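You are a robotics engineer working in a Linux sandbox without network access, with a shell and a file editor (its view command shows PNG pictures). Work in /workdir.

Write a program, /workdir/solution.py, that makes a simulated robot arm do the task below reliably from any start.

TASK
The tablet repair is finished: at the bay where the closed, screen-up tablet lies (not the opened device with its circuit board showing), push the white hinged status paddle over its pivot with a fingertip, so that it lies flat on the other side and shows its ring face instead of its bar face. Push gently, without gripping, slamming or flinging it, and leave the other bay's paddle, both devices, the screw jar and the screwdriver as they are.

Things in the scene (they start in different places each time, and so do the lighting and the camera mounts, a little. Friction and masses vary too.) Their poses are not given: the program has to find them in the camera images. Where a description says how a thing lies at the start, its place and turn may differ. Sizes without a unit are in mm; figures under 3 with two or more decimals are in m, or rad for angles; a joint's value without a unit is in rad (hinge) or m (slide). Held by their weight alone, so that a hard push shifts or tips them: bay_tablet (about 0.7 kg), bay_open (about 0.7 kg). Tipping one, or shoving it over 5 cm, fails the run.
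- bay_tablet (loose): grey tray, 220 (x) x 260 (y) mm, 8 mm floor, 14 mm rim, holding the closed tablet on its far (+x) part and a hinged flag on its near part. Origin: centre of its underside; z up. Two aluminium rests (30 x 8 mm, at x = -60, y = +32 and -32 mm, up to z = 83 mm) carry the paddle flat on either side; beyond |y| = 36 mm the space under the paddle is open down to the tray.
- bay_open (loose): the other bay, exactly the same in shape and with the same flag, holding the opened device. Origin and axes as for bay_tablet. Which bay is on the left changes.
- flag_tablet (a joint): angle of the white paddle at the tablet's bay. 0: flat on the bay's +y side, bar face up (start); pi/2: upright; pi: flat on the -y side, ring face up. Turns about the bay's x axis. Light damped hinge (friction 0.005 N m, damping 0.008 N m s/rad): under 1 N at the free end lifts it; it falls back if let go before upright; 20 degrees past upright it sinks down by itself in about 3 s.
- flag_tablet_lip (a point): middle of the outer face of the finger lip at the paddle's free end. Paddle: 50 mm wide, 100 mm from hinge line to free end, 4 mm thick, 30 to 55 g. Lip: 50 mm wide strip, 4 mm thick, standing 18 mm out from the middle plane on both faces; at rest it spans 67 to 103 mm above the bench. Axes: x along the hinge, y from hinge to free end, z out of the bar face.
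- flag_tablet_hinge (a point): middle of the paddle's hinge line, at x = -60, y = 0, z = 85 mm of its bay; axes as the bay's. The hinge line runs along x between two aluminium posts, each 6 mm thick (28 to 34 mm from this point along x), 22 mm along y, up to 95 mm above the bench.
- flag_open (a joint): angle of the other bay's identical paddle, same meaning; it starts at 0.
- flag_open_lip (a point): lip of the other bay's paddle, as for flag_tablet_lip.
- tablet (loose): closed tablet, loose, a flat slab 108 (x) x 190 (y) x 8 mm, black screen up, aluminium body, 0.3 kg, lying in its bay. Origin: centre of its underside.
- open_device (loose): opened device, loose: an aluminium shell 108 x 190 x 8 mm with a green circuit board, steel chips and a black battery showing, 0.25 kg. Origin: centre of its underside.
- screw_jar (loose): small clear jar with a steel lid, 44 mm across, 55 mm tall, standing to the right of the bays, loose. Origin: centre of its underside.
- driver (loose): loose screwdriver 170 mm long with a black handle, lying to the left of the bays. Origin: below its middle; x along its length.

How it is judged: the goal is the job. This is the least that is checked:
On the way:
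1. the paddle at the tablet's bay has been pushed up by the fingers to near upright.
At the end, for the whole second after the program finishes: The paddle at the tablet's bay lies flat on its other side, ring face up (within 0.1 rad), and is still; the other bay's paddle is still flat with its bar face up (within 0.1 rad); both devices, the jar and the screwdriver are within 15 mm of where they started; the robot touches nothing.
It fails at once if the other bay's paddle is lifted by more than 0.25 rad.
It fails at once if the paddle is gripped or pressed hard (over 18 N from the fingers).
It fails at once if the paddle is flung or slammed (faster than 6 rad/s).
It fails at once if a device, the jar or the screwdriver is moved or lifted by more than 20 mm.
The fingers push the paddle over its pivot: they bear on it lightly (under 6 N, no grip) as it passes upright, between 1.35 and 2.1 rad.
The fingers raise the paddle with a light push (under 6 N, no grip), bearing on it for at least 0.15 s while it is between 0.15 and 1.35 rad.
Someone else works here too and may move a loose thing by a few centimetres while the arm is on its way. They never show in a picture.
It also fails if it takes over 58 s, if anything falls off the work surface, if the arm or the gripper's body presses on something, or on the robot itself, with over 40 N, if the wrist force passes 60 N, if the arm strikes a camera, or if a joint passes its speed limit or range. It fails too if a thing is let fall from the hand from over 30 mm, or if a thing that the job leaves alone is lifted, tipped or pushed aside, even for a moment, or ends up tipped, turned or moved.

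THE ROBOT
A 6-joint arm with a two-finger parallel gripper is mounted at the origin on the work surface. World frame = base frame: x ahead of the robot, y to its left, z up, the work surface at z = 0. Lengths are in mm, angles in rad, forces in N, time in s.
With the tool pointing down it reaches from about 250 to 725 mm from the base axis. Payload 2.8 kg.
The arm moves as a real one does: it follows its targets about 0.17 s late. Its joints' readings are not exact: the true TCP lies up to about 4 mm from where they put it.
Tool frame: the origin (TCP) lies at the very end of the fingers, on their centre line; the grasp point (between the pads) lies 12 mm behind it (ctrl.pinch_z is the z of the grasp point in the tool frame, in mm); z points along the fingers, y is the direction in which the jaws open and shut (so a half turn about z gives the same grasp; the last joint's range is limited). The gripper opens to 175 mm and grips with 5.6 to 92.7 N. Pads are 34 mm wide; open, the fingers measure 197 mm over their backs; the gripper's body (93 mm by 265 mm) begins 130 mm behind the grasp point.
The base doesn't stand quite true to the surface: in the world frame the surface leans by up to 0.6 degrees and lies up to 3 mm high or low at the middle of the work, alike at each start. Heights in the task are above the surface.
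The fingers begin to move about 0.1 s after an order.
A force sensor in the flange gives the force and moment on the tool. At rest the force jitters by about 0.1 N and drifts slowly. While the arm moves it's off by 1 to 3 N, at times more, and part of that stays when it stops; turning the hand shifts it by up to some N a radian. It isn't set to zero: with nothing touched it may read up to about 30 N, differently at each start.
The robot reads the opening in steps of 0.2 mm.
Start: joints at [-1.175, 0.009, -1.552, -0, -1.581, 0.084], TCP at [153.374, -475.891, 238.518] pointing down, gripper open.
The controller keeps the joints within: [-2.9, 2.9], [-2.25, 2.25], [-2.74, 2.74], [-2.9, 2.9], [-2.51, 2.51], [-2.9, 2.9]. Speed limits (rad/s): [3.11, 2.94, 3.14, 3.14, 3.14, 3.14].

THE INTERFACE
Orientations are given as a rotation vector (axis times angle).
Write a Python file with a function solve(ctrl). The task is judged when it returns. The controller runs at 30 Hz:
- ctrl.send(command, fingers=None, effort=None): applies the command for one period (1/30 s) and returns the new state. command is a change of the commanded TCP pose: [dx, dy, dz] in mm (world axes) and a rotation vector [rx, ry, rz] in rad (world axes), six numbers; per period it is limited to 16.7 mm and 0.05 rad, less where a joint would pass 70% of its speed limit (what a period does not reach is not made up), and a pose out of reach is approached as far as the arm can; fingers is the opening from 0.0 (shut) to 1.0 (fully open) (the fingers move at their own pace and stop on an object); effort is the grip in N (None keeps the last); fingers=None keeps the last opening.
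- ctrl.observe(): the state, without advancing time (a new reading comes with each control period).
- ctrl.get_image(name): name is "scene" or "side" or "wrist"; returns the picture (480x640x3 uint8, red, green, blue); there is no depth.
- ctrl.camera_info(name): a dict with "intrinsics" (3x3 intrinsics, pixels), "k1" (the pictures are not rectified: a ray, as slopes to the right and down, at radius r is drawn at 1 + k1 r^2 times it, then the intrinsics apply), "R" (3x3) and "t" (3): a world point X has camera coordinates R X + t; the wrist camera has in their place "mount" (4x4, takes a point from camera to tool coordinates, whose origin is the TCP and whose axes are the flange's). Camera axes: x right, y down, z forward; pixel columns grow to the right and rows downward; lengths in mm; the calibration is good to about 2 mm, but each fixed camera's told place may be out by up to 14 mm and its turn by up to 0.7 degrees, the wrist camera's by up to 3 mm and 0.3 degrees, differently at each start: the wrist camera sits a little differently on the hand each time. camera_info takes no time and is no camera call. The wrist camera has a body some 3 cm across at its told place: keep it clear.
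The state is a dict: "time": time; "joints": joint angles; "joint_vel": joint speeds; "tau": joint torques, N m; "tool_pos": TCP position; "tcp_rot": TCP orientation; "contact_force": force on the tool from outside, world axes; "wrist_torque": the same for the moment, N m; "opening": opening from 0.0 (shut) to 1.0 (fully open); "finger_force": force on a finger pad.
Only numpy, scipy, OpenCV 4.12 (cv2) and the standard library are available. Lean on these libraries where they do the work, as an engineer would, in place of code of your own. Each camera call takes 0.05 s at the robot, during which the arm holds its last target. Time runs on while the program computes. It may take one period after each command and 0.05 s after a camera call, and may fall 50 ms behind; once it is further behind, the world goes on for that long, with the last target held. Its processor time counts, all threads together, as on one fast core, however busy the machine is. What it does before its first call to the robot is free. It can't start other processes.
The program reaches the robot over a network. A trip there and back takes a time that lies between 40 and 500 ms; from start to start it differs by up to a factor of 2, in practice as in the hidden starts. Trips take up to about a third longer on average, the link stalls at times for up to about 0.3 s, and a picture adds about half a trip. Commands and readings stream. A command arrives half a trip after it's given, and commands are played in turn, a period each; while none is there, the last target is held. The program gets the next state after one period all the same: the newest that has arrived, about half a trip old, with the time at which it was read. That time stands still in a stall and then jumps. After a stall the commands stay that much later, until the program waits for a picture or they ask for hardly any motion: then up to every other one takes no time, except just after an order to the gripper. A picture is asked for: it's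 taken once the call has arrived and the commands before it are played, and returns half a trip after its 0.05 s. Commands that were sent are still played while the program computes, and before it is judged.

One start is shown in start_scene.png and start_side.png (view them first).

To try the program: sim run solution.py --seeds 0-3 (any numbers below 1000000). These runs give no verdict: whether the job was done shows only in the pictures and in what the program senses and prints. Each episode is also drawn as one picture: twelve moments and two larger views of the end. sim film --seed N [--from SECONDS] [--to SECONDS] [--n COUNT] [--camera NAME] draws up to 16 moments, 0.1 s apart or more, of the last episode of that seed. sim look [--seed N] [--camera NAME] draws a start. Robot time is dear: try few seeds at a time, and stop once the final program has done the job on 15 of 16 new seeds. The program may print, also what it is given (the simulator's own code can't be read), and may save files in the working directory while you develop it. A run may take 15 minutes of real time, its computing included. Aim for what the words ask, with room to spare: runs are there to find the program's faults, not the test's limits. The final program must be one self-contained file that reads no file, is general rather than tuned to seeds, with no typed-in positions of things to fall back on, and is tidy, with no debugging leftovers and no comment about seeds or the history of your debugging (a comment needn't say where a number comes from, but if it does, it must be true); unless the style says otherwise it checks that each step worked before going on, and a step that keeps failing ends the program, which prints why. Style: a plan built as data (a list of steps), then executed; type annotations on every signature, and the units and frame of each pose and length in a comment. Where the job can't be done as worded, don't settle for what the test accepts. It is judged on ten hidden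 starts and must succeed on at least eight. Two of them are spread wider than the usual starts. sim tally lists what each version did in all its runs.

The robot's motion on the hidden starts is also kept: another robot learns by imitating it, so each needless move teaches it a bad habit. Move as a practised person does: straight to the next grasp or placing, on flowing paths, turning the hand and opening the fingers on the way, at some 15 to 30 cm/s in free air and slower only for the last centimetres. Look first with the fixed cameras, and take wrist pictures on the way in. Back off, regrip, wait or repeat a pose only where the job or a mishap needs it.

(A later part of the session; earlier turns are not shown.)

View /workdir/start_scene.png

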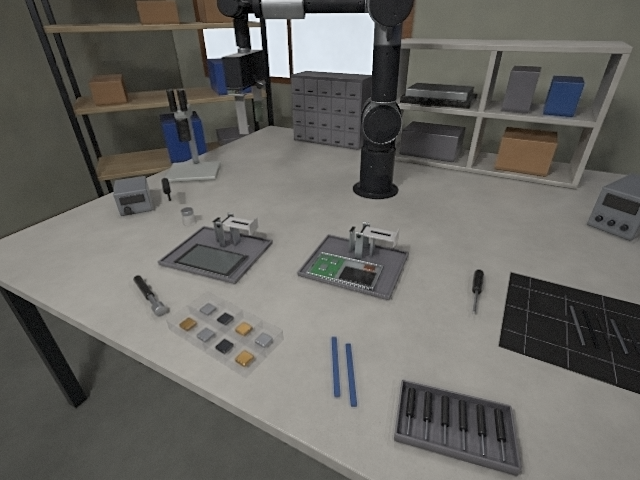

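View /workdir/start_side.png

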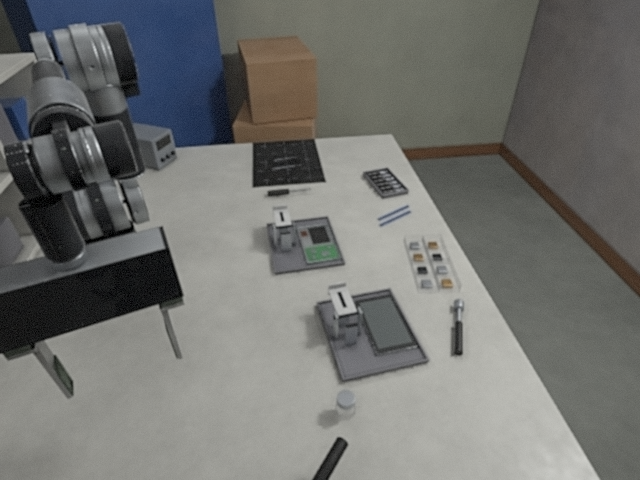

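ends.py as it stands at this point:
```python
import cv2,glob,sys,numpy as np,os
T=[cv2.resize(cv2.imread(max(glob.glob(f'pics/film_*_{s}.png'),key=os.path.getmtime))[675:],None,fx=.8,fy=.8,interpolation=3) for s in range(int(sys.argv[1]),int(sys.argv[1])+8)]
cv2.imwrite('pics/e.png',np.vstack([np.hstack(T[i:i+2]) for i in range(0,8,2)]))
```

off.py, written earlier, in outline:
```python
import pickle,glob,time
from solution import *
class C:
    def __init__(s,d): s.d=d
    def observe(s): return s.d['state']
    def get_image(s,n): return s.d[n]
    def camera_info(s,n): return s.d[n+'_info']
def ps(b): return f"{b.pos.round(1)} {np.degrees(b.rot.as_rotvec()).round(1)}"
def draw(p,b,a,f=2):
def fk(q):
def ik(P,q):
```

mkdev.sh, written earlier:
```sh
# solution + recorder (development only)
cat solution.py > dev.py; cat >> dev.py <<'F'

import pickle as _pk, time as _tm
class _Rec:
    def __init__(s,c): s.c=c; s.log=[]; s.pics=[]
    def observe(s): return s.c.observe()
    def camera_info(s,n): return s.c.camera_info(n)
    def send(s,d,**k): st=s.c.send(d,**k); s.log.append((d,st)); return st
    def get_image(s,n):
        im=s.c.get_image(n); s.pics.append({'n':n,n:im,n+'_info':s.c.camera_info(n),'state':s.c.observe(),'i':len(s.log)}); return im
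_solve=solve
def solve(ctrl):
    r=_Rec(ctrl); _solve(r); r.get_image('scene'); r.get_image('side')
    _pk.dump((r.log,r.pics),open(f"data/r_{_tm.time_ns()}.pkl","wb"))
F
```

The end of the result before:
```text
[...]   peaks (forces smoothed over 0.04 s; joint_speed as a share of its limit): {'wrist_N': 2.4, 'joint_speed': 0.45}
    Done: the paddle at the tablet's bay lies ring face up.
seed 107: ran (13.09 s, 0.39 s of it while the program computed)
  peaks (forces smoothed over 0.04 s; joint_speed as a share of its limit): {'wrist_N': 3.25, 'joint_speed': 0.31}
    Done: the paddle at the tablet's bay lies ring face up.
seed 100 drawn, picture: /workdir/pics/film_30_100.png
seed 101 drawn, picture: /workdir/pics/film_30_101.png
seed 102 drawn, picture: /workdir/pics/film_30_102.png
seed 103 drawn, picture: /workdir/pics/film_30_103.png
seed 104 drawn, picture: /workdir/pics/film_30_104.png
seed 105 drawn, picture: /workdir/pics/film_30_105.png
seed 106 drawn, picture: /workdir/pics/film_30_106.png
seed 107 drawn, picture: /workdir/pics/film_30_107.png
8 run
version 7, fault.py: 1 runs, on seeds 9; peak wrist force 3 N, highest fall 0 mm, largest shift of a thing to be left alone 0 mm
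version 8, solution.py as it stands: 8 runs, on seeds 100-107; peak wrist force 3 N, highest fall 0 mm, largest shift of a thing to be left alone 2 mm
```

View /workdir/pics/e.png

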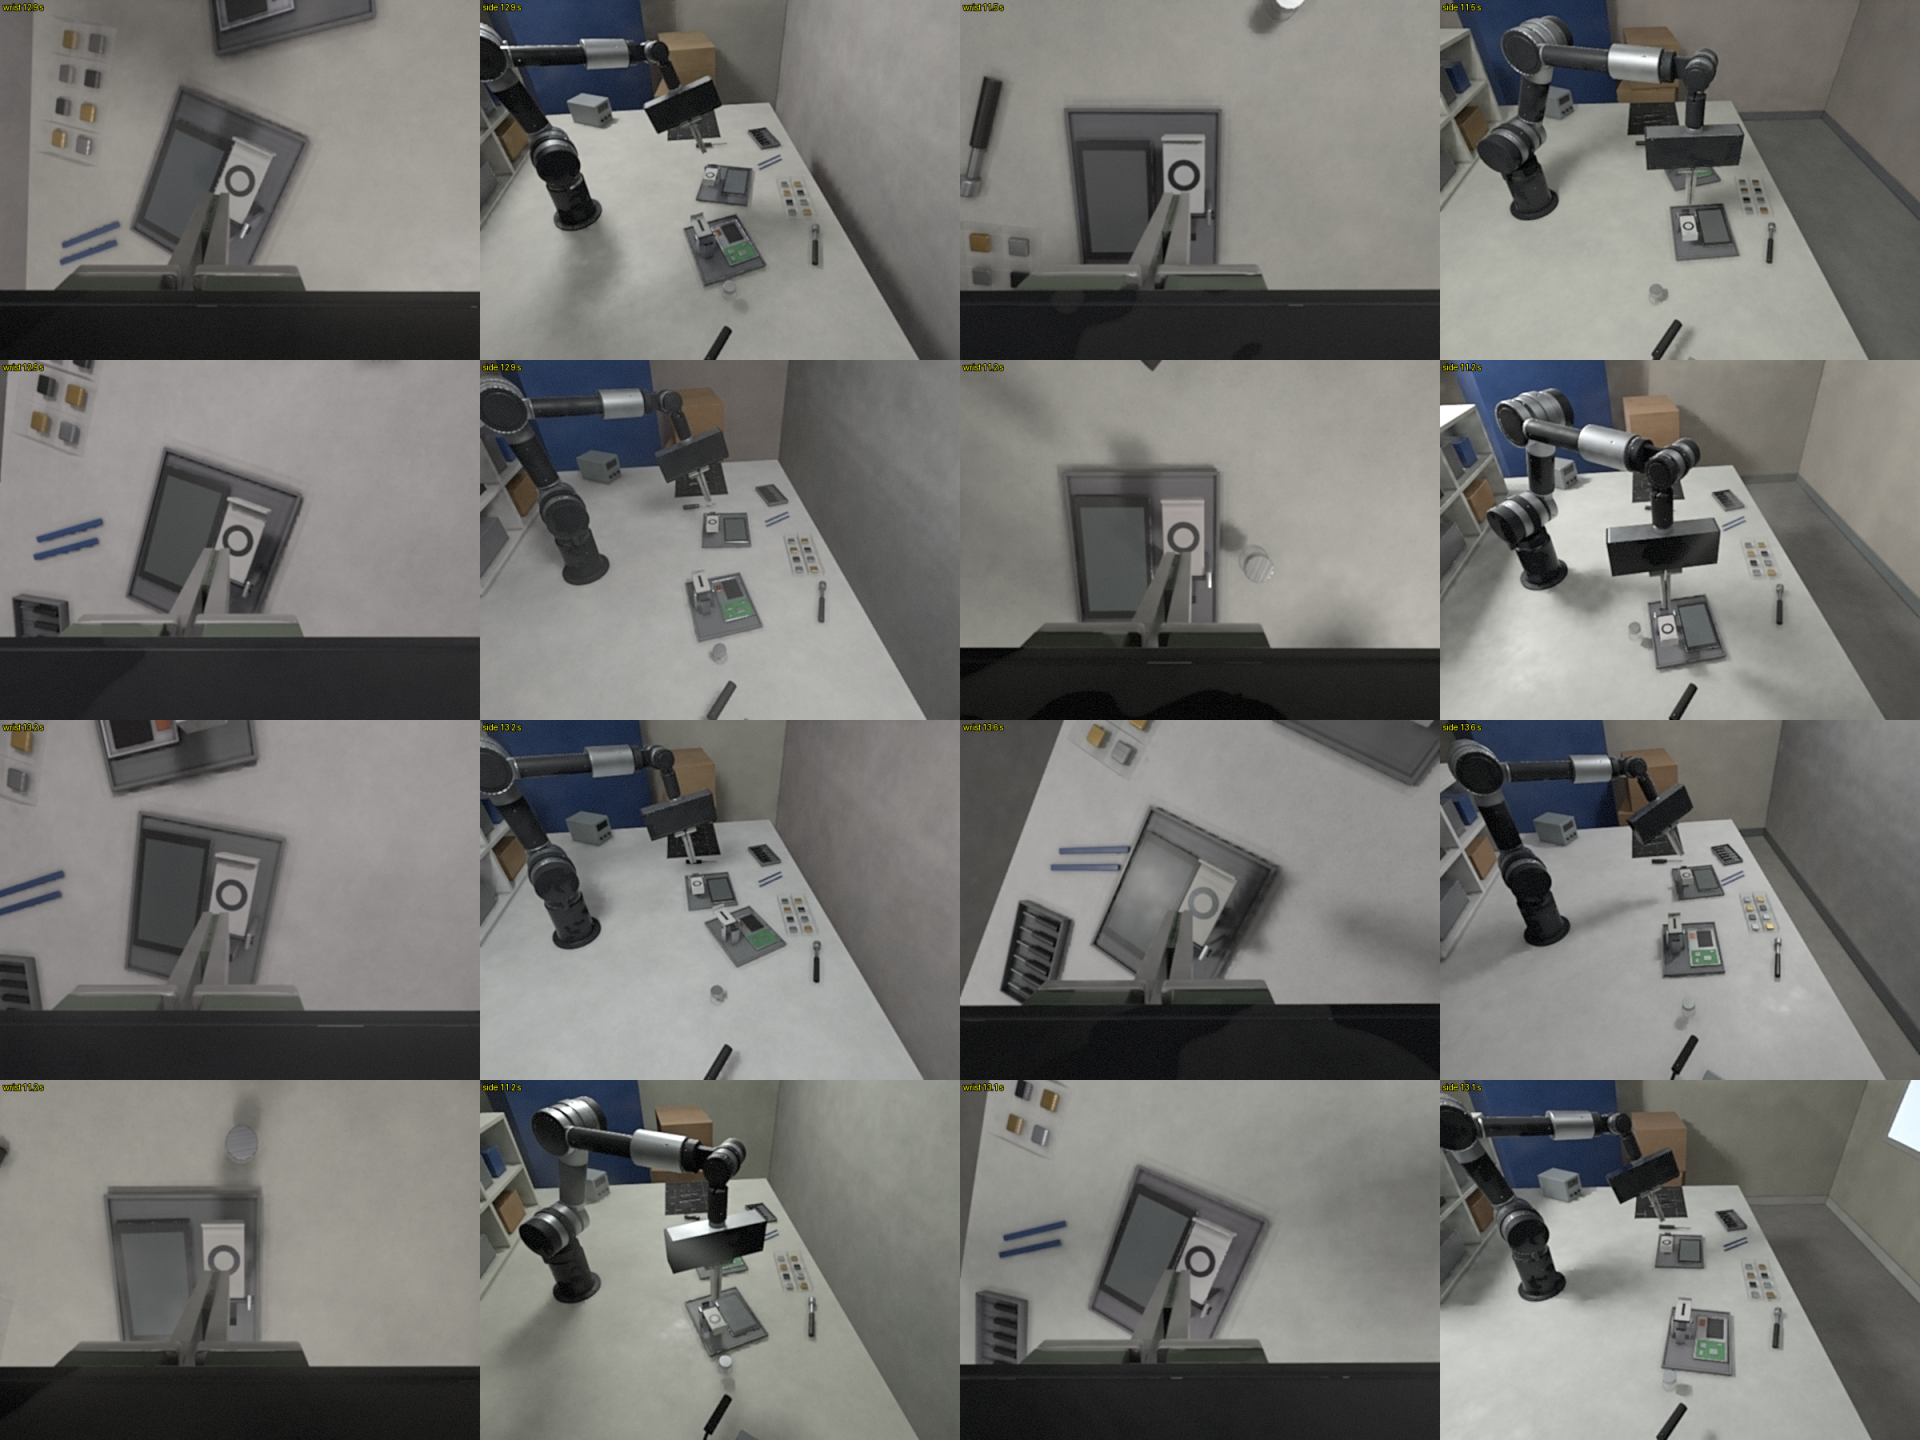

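```bash
cd /workdir; sim run solution.py --seeds 108-115 | grep -v 'printed\|drawn'; python3 ends.py 108; sim tally | tail -1
python3 - <<'E'
import cv2,glob,numpy as np
T=[]
for s in range(100,116):
    im=cv2.imread(glob.glob(f'pics/film_*_{s}.png')[0],0);a=im[70:175,50:260];b=im[520:625,950:1160]
    T.append(cv2.resize(np.dstack([a,a,b]),None,fx=2.3,fy=2.3,interpolation=2))
cv2.imwrite('pics/d.png',np.vstack([np.hstack(T[i:i+4]) for i in range(0,16,4)]))
E
```

View /workdir/pics/e.png

View /workdir/pics/d.png

```text
seed 108: ran (13.5 s, 0.47 s of it while the program computed)
  peaks (forces smoothed over 0.04 s; joint_speed as a share of its limit): {'wrist_N': 2.28, 'joint_speed': 0.34}
    Done: the paddle at the tablet's bay lies ring face up.
seed 109: ran (24.35 s, 0.66 s of it while the program computed)
  peaks (forces smoothed over 0.04 s; joint_speed as a share of its limit): {'wrist_N': 3.65, 'joint_speed': 0.38}
    Could not see that the paddle lies on its other side: the wrist camera shows no paddle lying on the other side.
    Done: the paddle at the tablet's bay lies ring face up.
seed 110: ran (12.72 s, 0.54 s of it while the program computed)
  peaks (forces smoothed over 0.04 s; joint_speed as a share of its limit): {'wrist_N': 4.15, 'joint_speed': 0.42}
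    Done: the paddle at the tablet's bay lies ring face up.
seed 111: ran (12.83 s, 0.33 s of it while the program computed)
  peaks (forces smoothed over 0.04 s; joint_speed as a share of its limit): {'wrist_N': 2.0, 'joint_speed': 0.36}
    Done: the paddle at the tablet's bay lies ring face up.
seed 112: ran (12.97 s, 0.36 s of it while the program computed)
  peaks (forces smoothed over 0.04 s; joint_speed as a share of its limit): {'wrist_N': 2.24, 'joint_speed': 0.32}
    Done: the paddle at the tablet's bay lies ring face up.
seed 113: ran (13.32 s, 0.45 s of it while the program computed)
  peaks (forces smoothed over 0.04 s; joint_speed as a share of its limit): {'wrist_N': 4.05, 'joint_speed': 0.34}
    Done: the paddle at the tablet's bay lies ring face up.
seed 114: ran (11.57 s, 0.33 s of it while the program computed)
  peaks (forces smoothed over 0.04 s; joint_speed as a share of its limit): {'wrist_N': 2.37, 'joint_speed': 0.43}
    Done: the paddle at the tablet's bay lies ring face up.
seed 115: ran (11.19 s, 0.36 s of it while the program computed)
  peaks (forces smoothed over 0.04 s; joint_speed as a share of its limit): {'wrist_N': 3.12, 'joint_speed': 0.45}
    Done: the paddle at the tablet's bay lies ring face up.
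8 run
version 8, solution.py as it stands: 16 runs, on seeds 100-115; peak wrist force 4 N, highest fall 0 mm, largest shift of a thing to be left alone 46 mm
```

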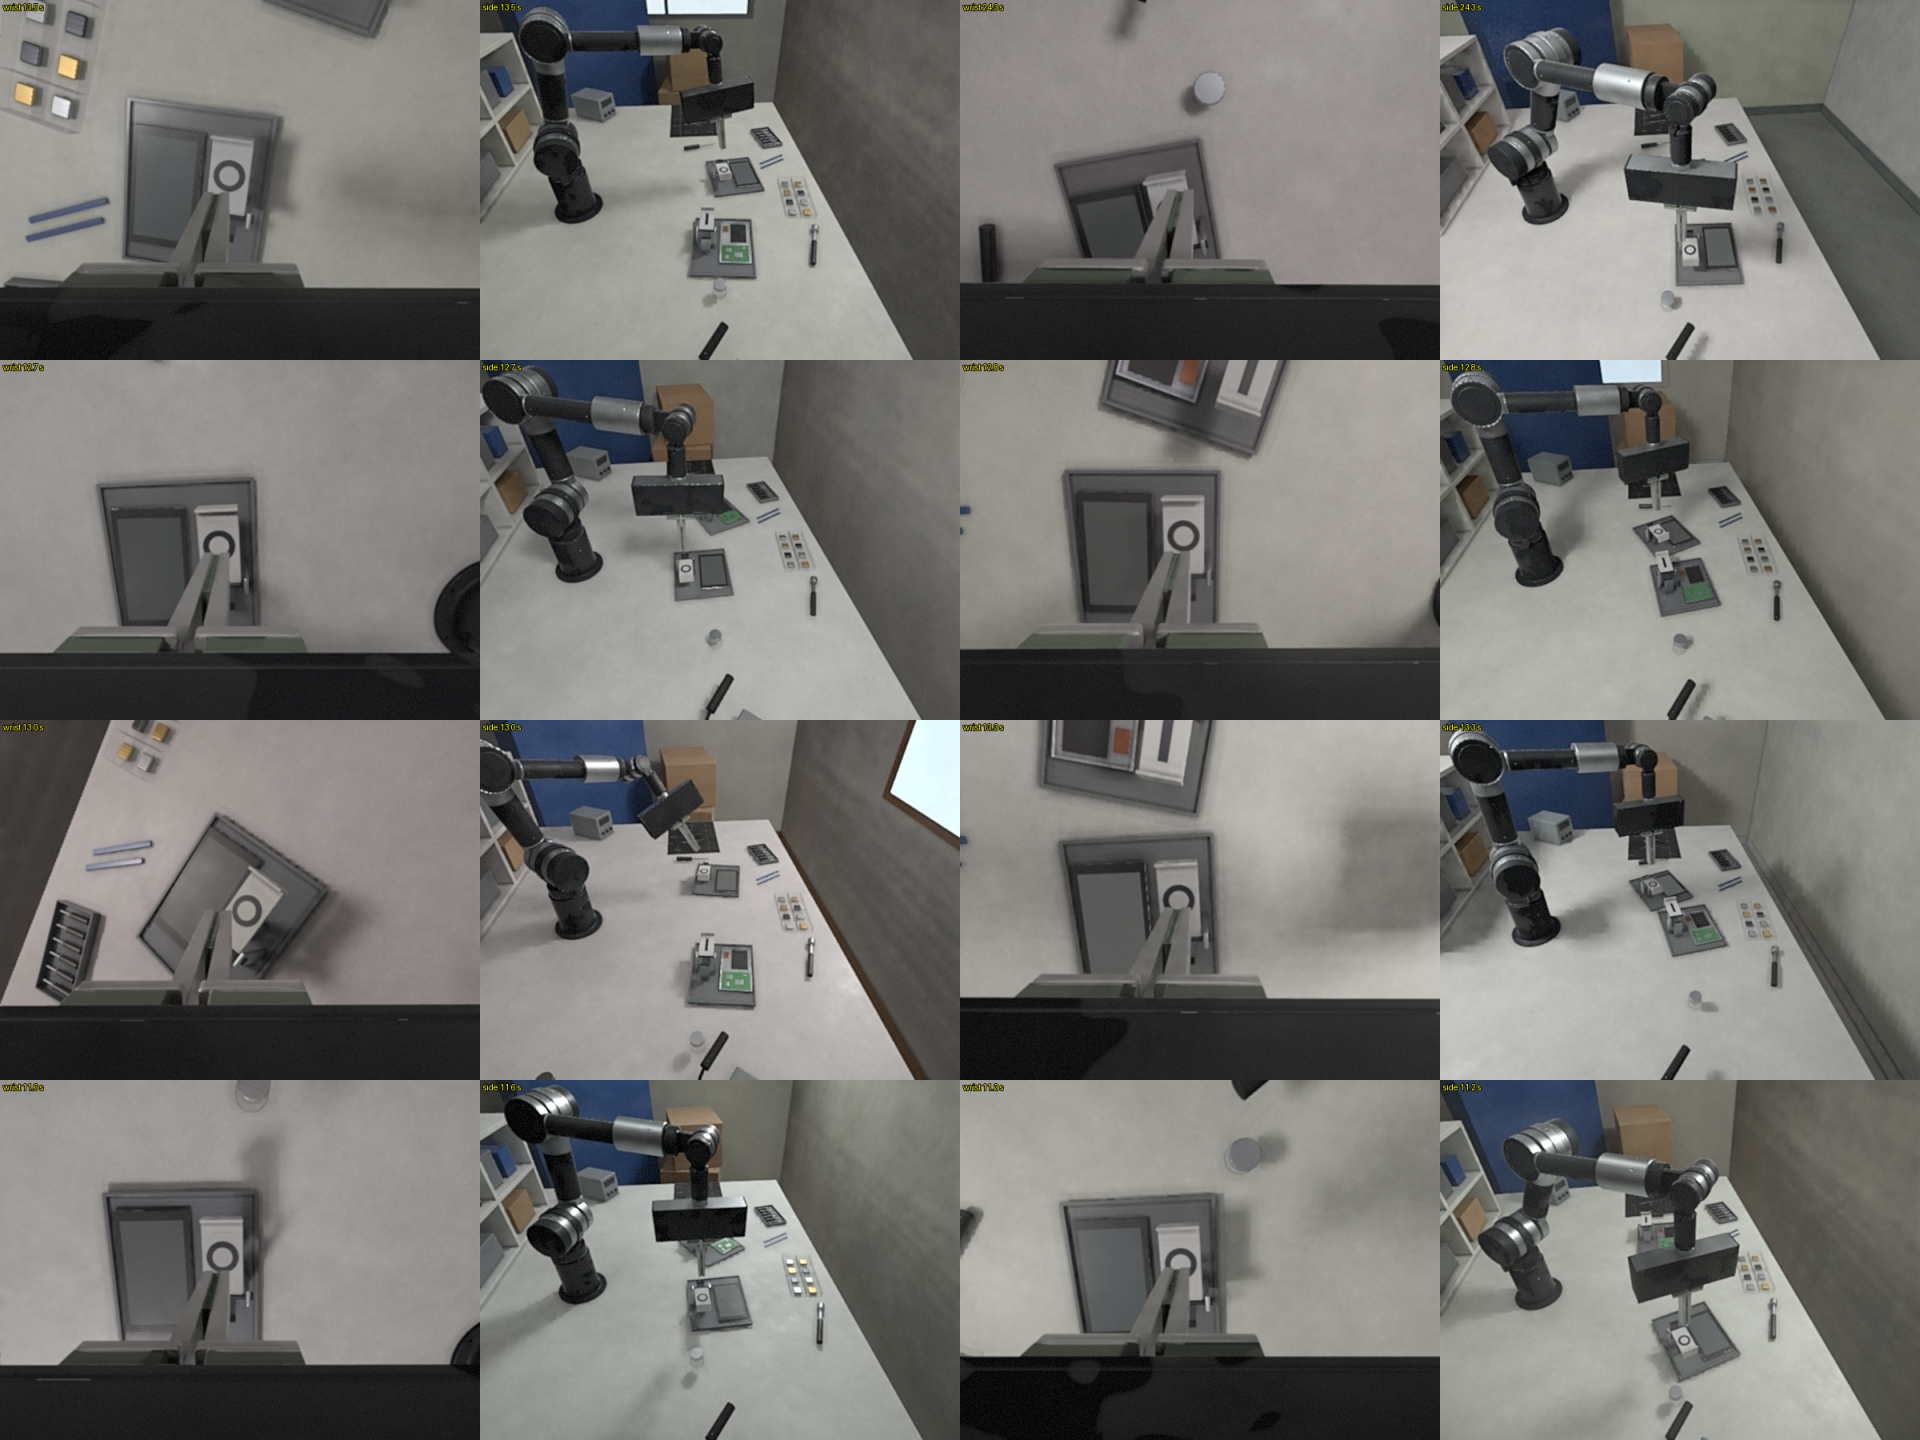

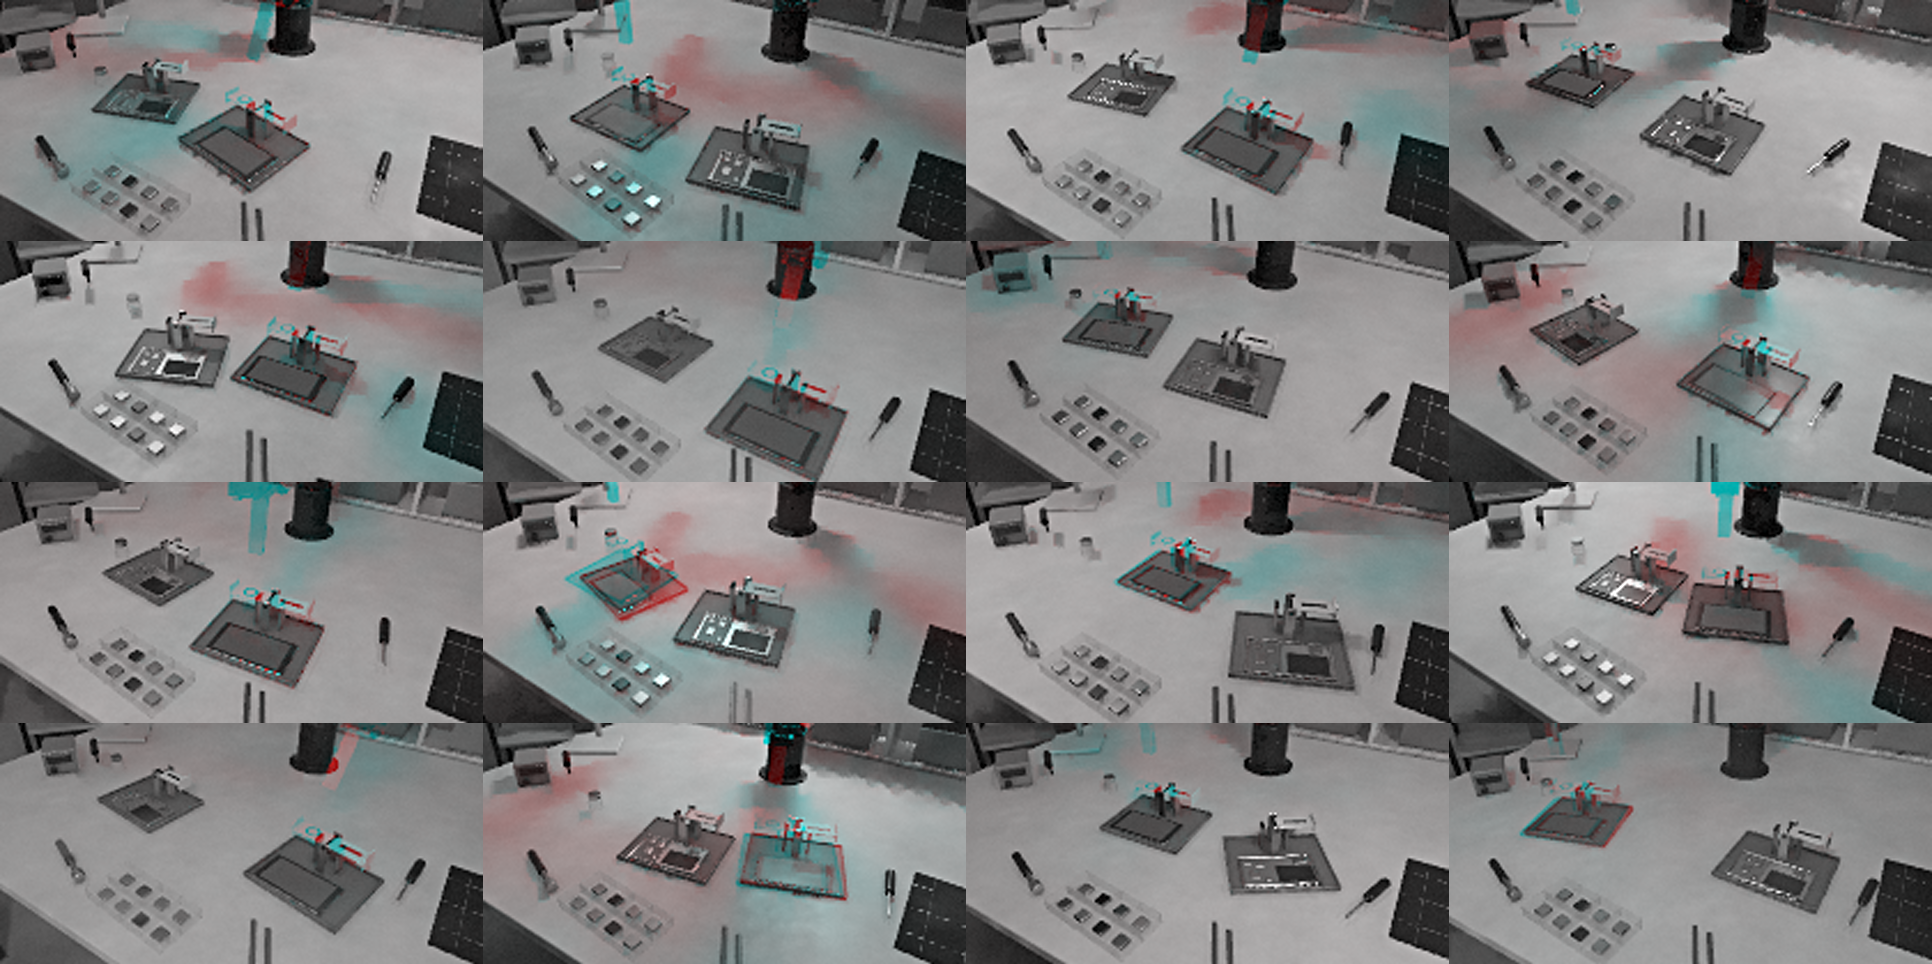

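```bash
cd /workdir; sim film --seed 109 --from 5 --to 9.5 --n 16 --camera wrist | tee /tmp/a; cp $(awk '{print $2}' /tmp/a) pics/x1.png;  sim film --seed 109 --from 16 --to 22 --n 16 --camera wrist | tee /tmp/a; cp $(awk '{print $2}' /tmp/a) pics/x2.png; sim film --seed 113 --from 7 --to 10.75 --n 16 --camera wrist | tee /tmp/a; cp $(awk '{print $2}' /tmp/a) pics/x3.png
```

View /workdir/pics/x1.png

View /workdir/pics/x2.png

View /workdir/pics/x3.png

```text
picture: /workdir/pics/part_2_109.png
picture: /workdir/pics/part_3_109.png
picture: /workdir/pics/part_4_113.png
```

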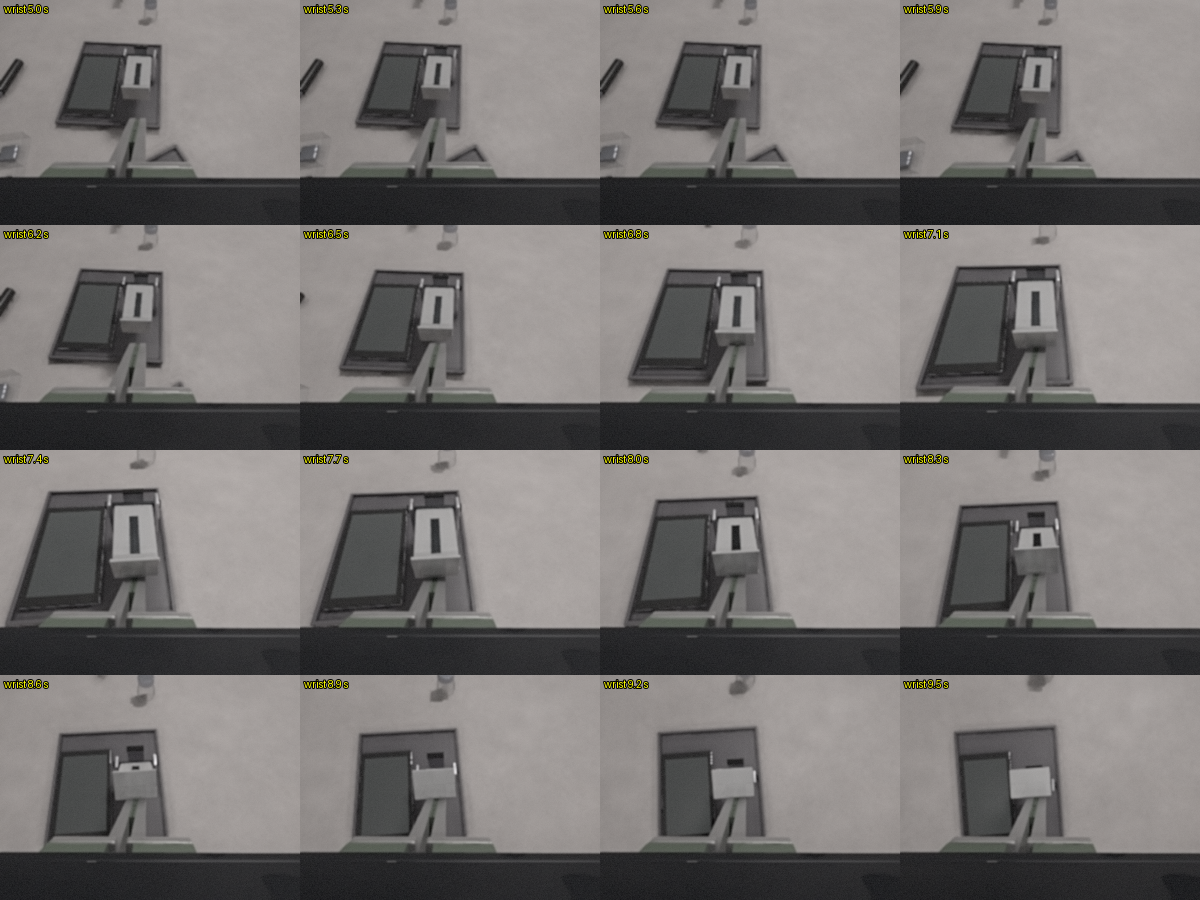

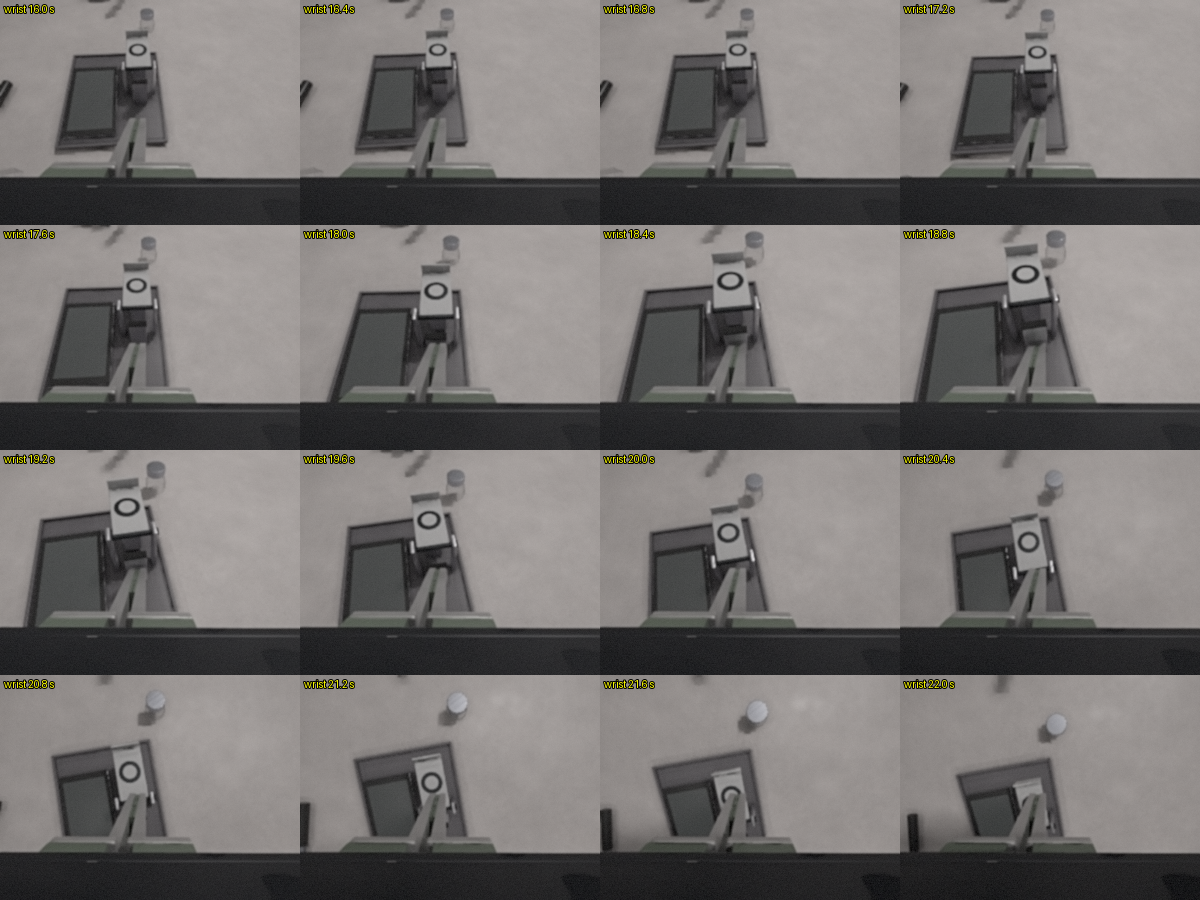

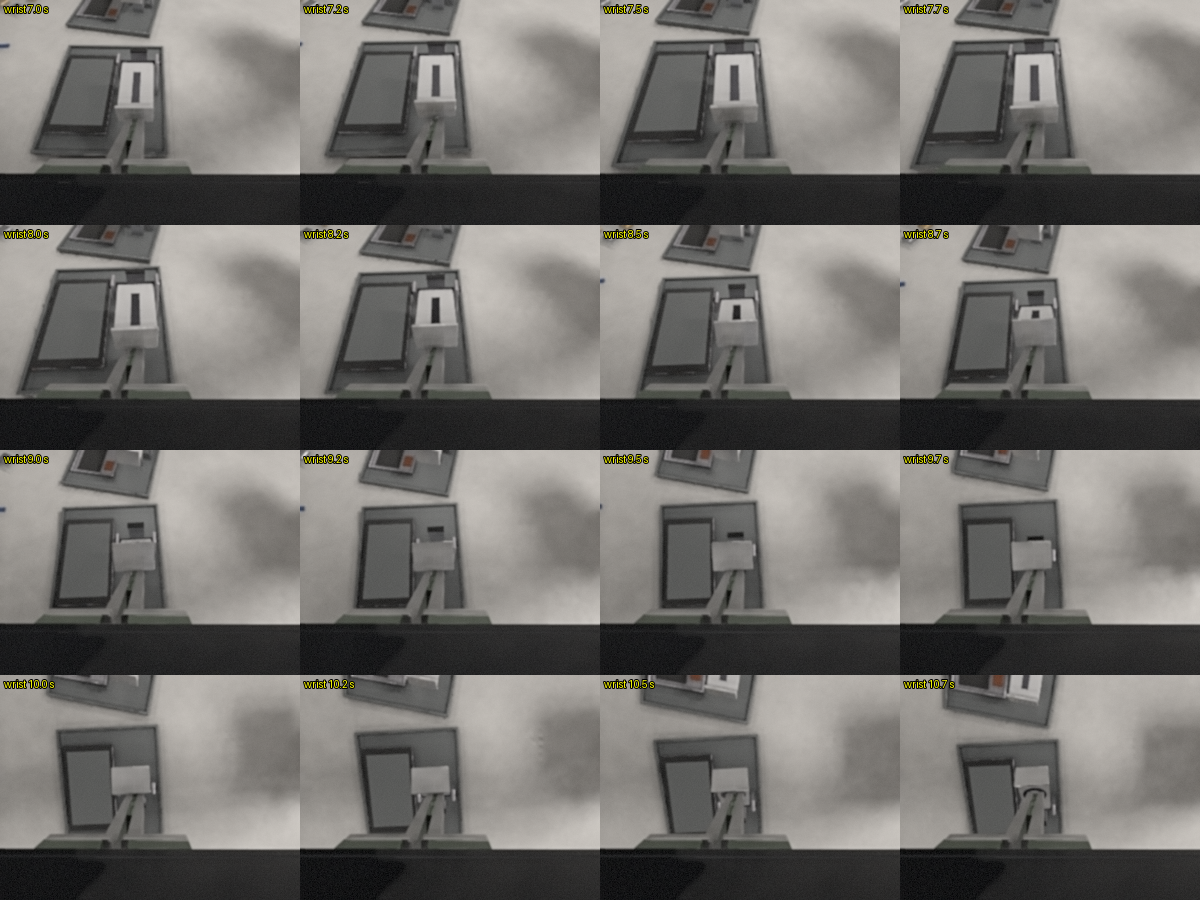

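```bash
cd /workdir; sh mkdev.sh; cat >> dev.py <<'E'
_mp=make_plan
def make_plan(b):
    p=_mp(b); t=reachable_stroke(b)[0]
    return p[:2]+[Move('near',curve_to(Pose(t.rot,t.pos+[0,35,20])),120,8,8),Look('l',locate_paddle,.5)]
E
sim run dev.py --seeds 109,110,113,115 | grep ran
cat > tip.py <<'E'
from off import *
np.set_printoptions(suppress=True)
T=[]
for f in sorted(glob.glob('data/r_*')):
    log,pics=pickle.load(open(f,'rb'));P=[Robot(C(d)).picture(d['n']) for d in pics];p=P[2]
    b=locate_paddle(p,find_tablet_bay(P[:2]));o=ps(b)+str(pics[2]['wrist_info']['mount'][:3,3].round(1))
    if b.inverse().apply(P[3].tool.pos)[1]>50: b2=locate_paddle(P[3],b);o+=' near lip diff '+str((b.inverse().apply(b2.apply([-60,100,67]))-[-60,100,67]).round(1))+' tcp err'+str((b.inverse().apply(P[3].tool.pos)-reachable_stroke(b)[0].pos-[0,35,20]).round(1))
    print(o)
    im=np.ascontiguousarray(draw(p,b,0,3))
    for y in(-11,11):
      for z in(0,-20,-40):
        u=p.project(p.tool.apply(np.array([[17.,y,z]])))[0];cv2.circle(im,tuple(np.rint(u*3+1).astype(int).tolist()),2,(0,255,0),-1)
    T.append(im[330:900,740:1060])
cv2.imwrite('pics/p.png',np.vstack([np.hstack(T[i:i+6]) for i in(0,6)]))
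E
python3 tip.py
```

View /workdir/pics/p.png

```text
seed 109: ran (9.79 s, 0.68 s of it while the program computed)
seed 110: ran (9.7 s, 0.56 s of it while the program computed)
seed 113: ran (10.25 s, 0.53 s of it while the program computed)
seed 115: ran (7.99 s, 0.47 s of it while the program computed)
[527.7 -82.7   2.2] [-0.1 -0.6 25.1][  83.6   19.7 -242. ]
[545.6 238.2   0.3] [ 0.  -0.7 -8.1][  83.6   19.7 -242. ]
[ 463.2 -206.5    0. ] [ -0.2   0.  -15.3][  83.6   19.7 -242. ]
[ 637.2 -170.7    2.6] [-0.2  0.2 -9.2][  83.6   19.7 -242. ]
[ 638.4 -229.7    5. ] [ -0.2   0.1 -17.6][  83.6   19.7 -242. ]
[605.1 299.2  -0. ] [ 0.  -0.7 -4.6][  83.6   19.7 -242. ]
[ 637.2 -170.7    2.6] [-0.2  0.2 -9.2][  83.6   19.7 -242. ]
[605.1 299.2  -0. ] [ 0.  -0.7 -4.6][  83.6   19.7 -242. ]
[ 594.3 -328.     1.3] [-0.1  0.3 13.3][  83.6   19.7 -242. ] near lip diff [-1.6 -3.9  1. ] tcp err[ 0.4  0.7 -0.7]
[ 490.2 -116.2   -0.9] [ 0.1  0.9 -2.6][  83.6   19.7 -242. ] near lip diff [0.  1.3 0.6] tcp err[-0.2  0.7 -0.7]
[513.6 224.1  -0. ] [-0.   0.1 19.4][  83.6   19.7 -242. ] near lip diff [-1.1 19.4  0.9] tcp err[-0.   0.3 -1.1]
[ 618.7 -262.6    2.7] [  0.1   0.2 -18.3][  83.6   19.7 -242. ] near lip diff [ 0.6 -6.4 -3. ] tcp err[-10.4  89.9  75.5]
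```

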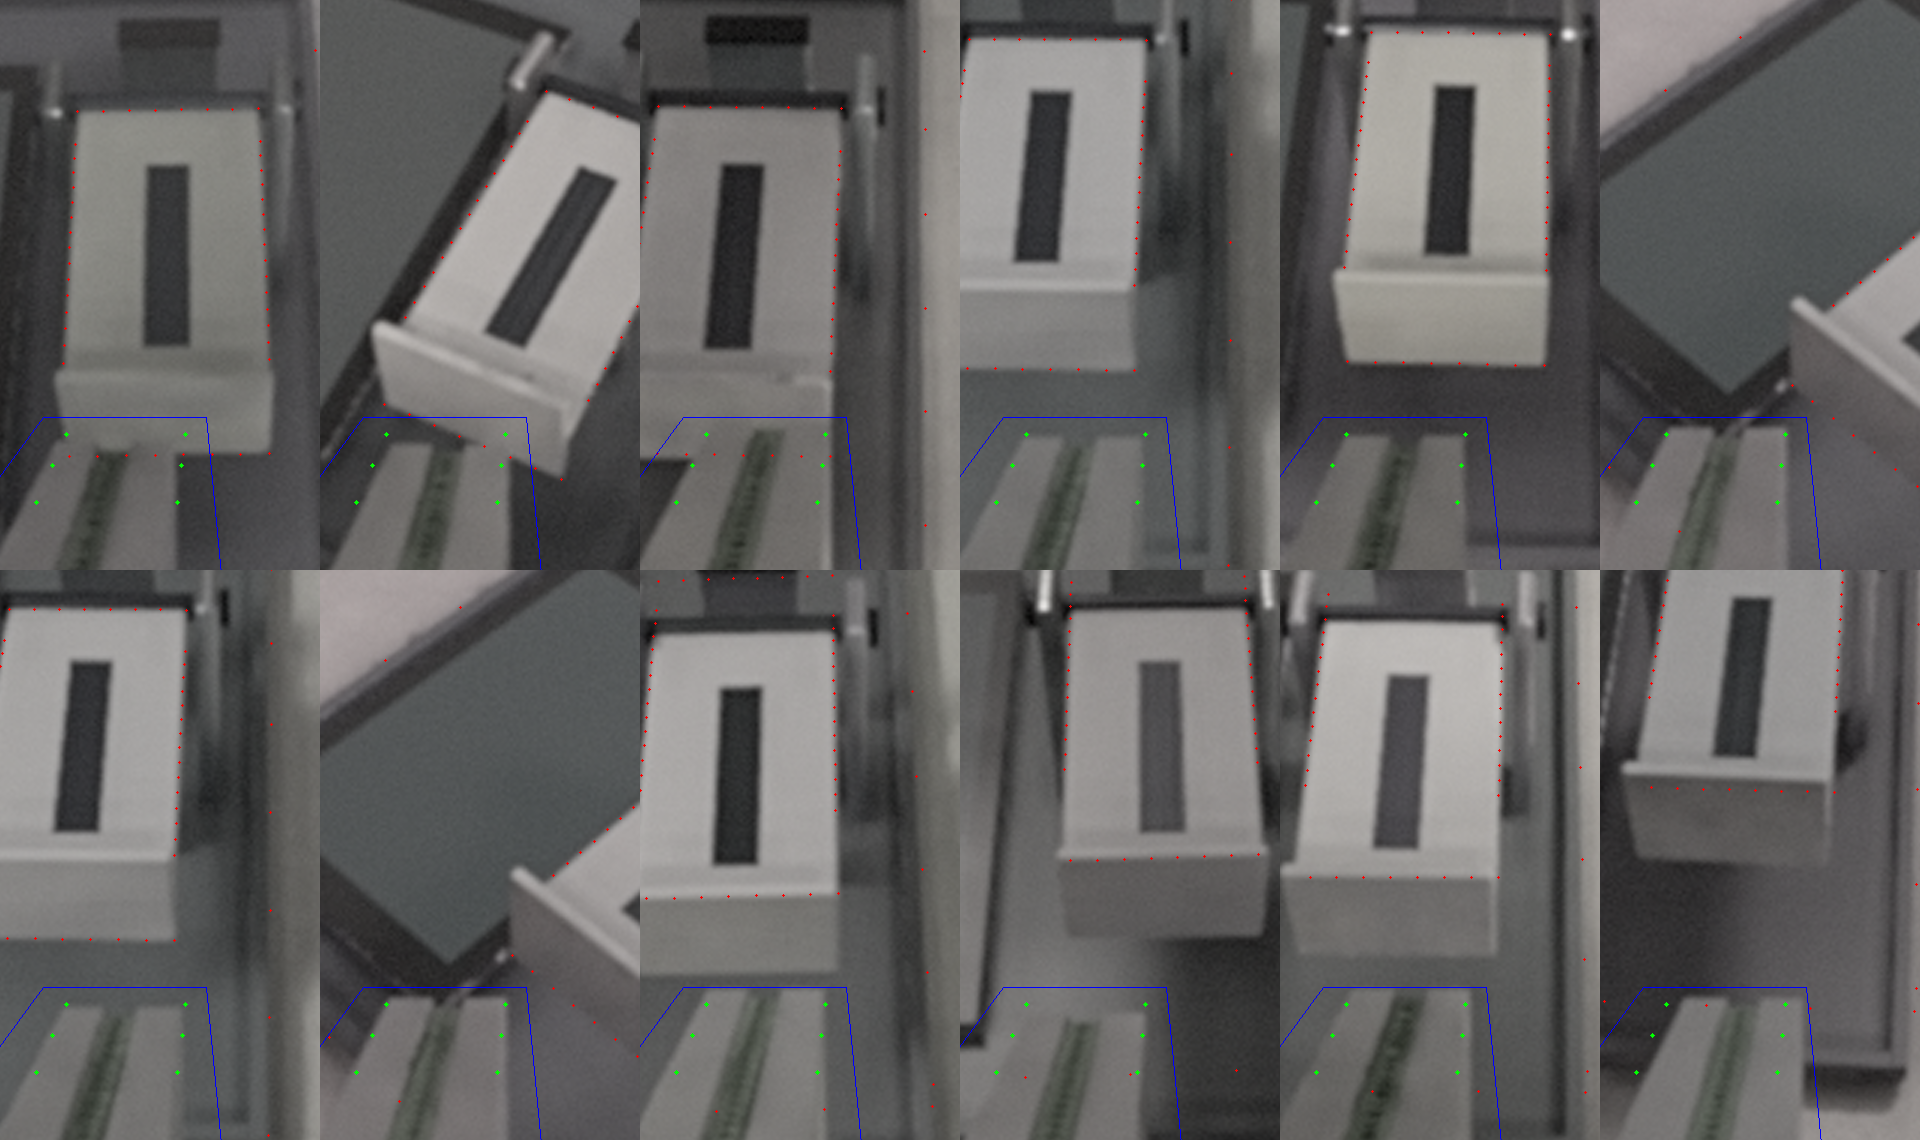

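```bash
cd /workdir; cat > ring.py <<'E'
from off import *
from scipy.signal import find_peaks
for f in sorted(glob.glob('data/r_*'))[:6]:
    log,pics=pickle.load(open(f,'rb'));P=[Robot(C(d)).picture(d['n']) for d in pics]
    b0=locate_paddle(P[2],find_tablet_bay(P[:2]));y=np.arange(-10,110,.1);o=[]
    for p,b,sg in((P[2],b0,1),(P[3],fit_bay(P[3],b0,np.pi)[0],-1)):
      g=cv2.GaussianBlur(p.rgb.mean(-1),(0,0),.7)
      for Q,v in ((np.c_[0*y-60,sg*y,0*y+87],y),(np.c_[y-110,0*y+52*sg,0*y+87][300:900],y[300:900]-50)):
        d=abs(ndimage.gaussian_filter1d(ndimage.map_coordinates(g,p.project(b.apply(Q)).T[::-1],order=3),4,order=1));o.append(v[find_peaks(d,height=d.max()*.5)[0]].round(1))
    print(*o)
E
python3 ring.py
```

```text
[ 3.3 23.  80.6] [-25.2  -5.6   5.7  24.9] [ 36.2  43.3  67.9  75.8 101.8] [-25.  -19.2 -11.7  12.1  19.7  25.1]
[  3.   23.2  80.6 108.6] [-25.7  -5.5   5.6  25. ] [35.5 42.6 67.8 75.1] [-26.  -19.2 -12.1  12.6  19.7  25.3]
[ 3.2 23.3 81.7] [-25.6  -5.5   5.9  25.2] [43.1 68.1 75.5] [-25.2 -19.1 -11.8  12.6  19.7  25.6]
[ 2.9 22.9 80.9] [-25.5  -5.7   5.5  25.5] [42.4 67.7 75.1] [-25.1 -19.4 -12.   12.5  19.6  25.7]
[ 0.5 23.4 80.8] [-25.   -5.3   5.5  25.3] [ 42.8  68.   75.2 101.9] [-25.1 -19.2 -11.9  12.4  19.5  25.3]
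[ 3.  23.1 81.2 92.4] [-25.9  -5.4   5.9  24.8] [ 31.9  39.1  64.1  71.4  91.8  94.9 101.3] [-26.2 -19.6 -12.1  13.   19.9  24.7]
```

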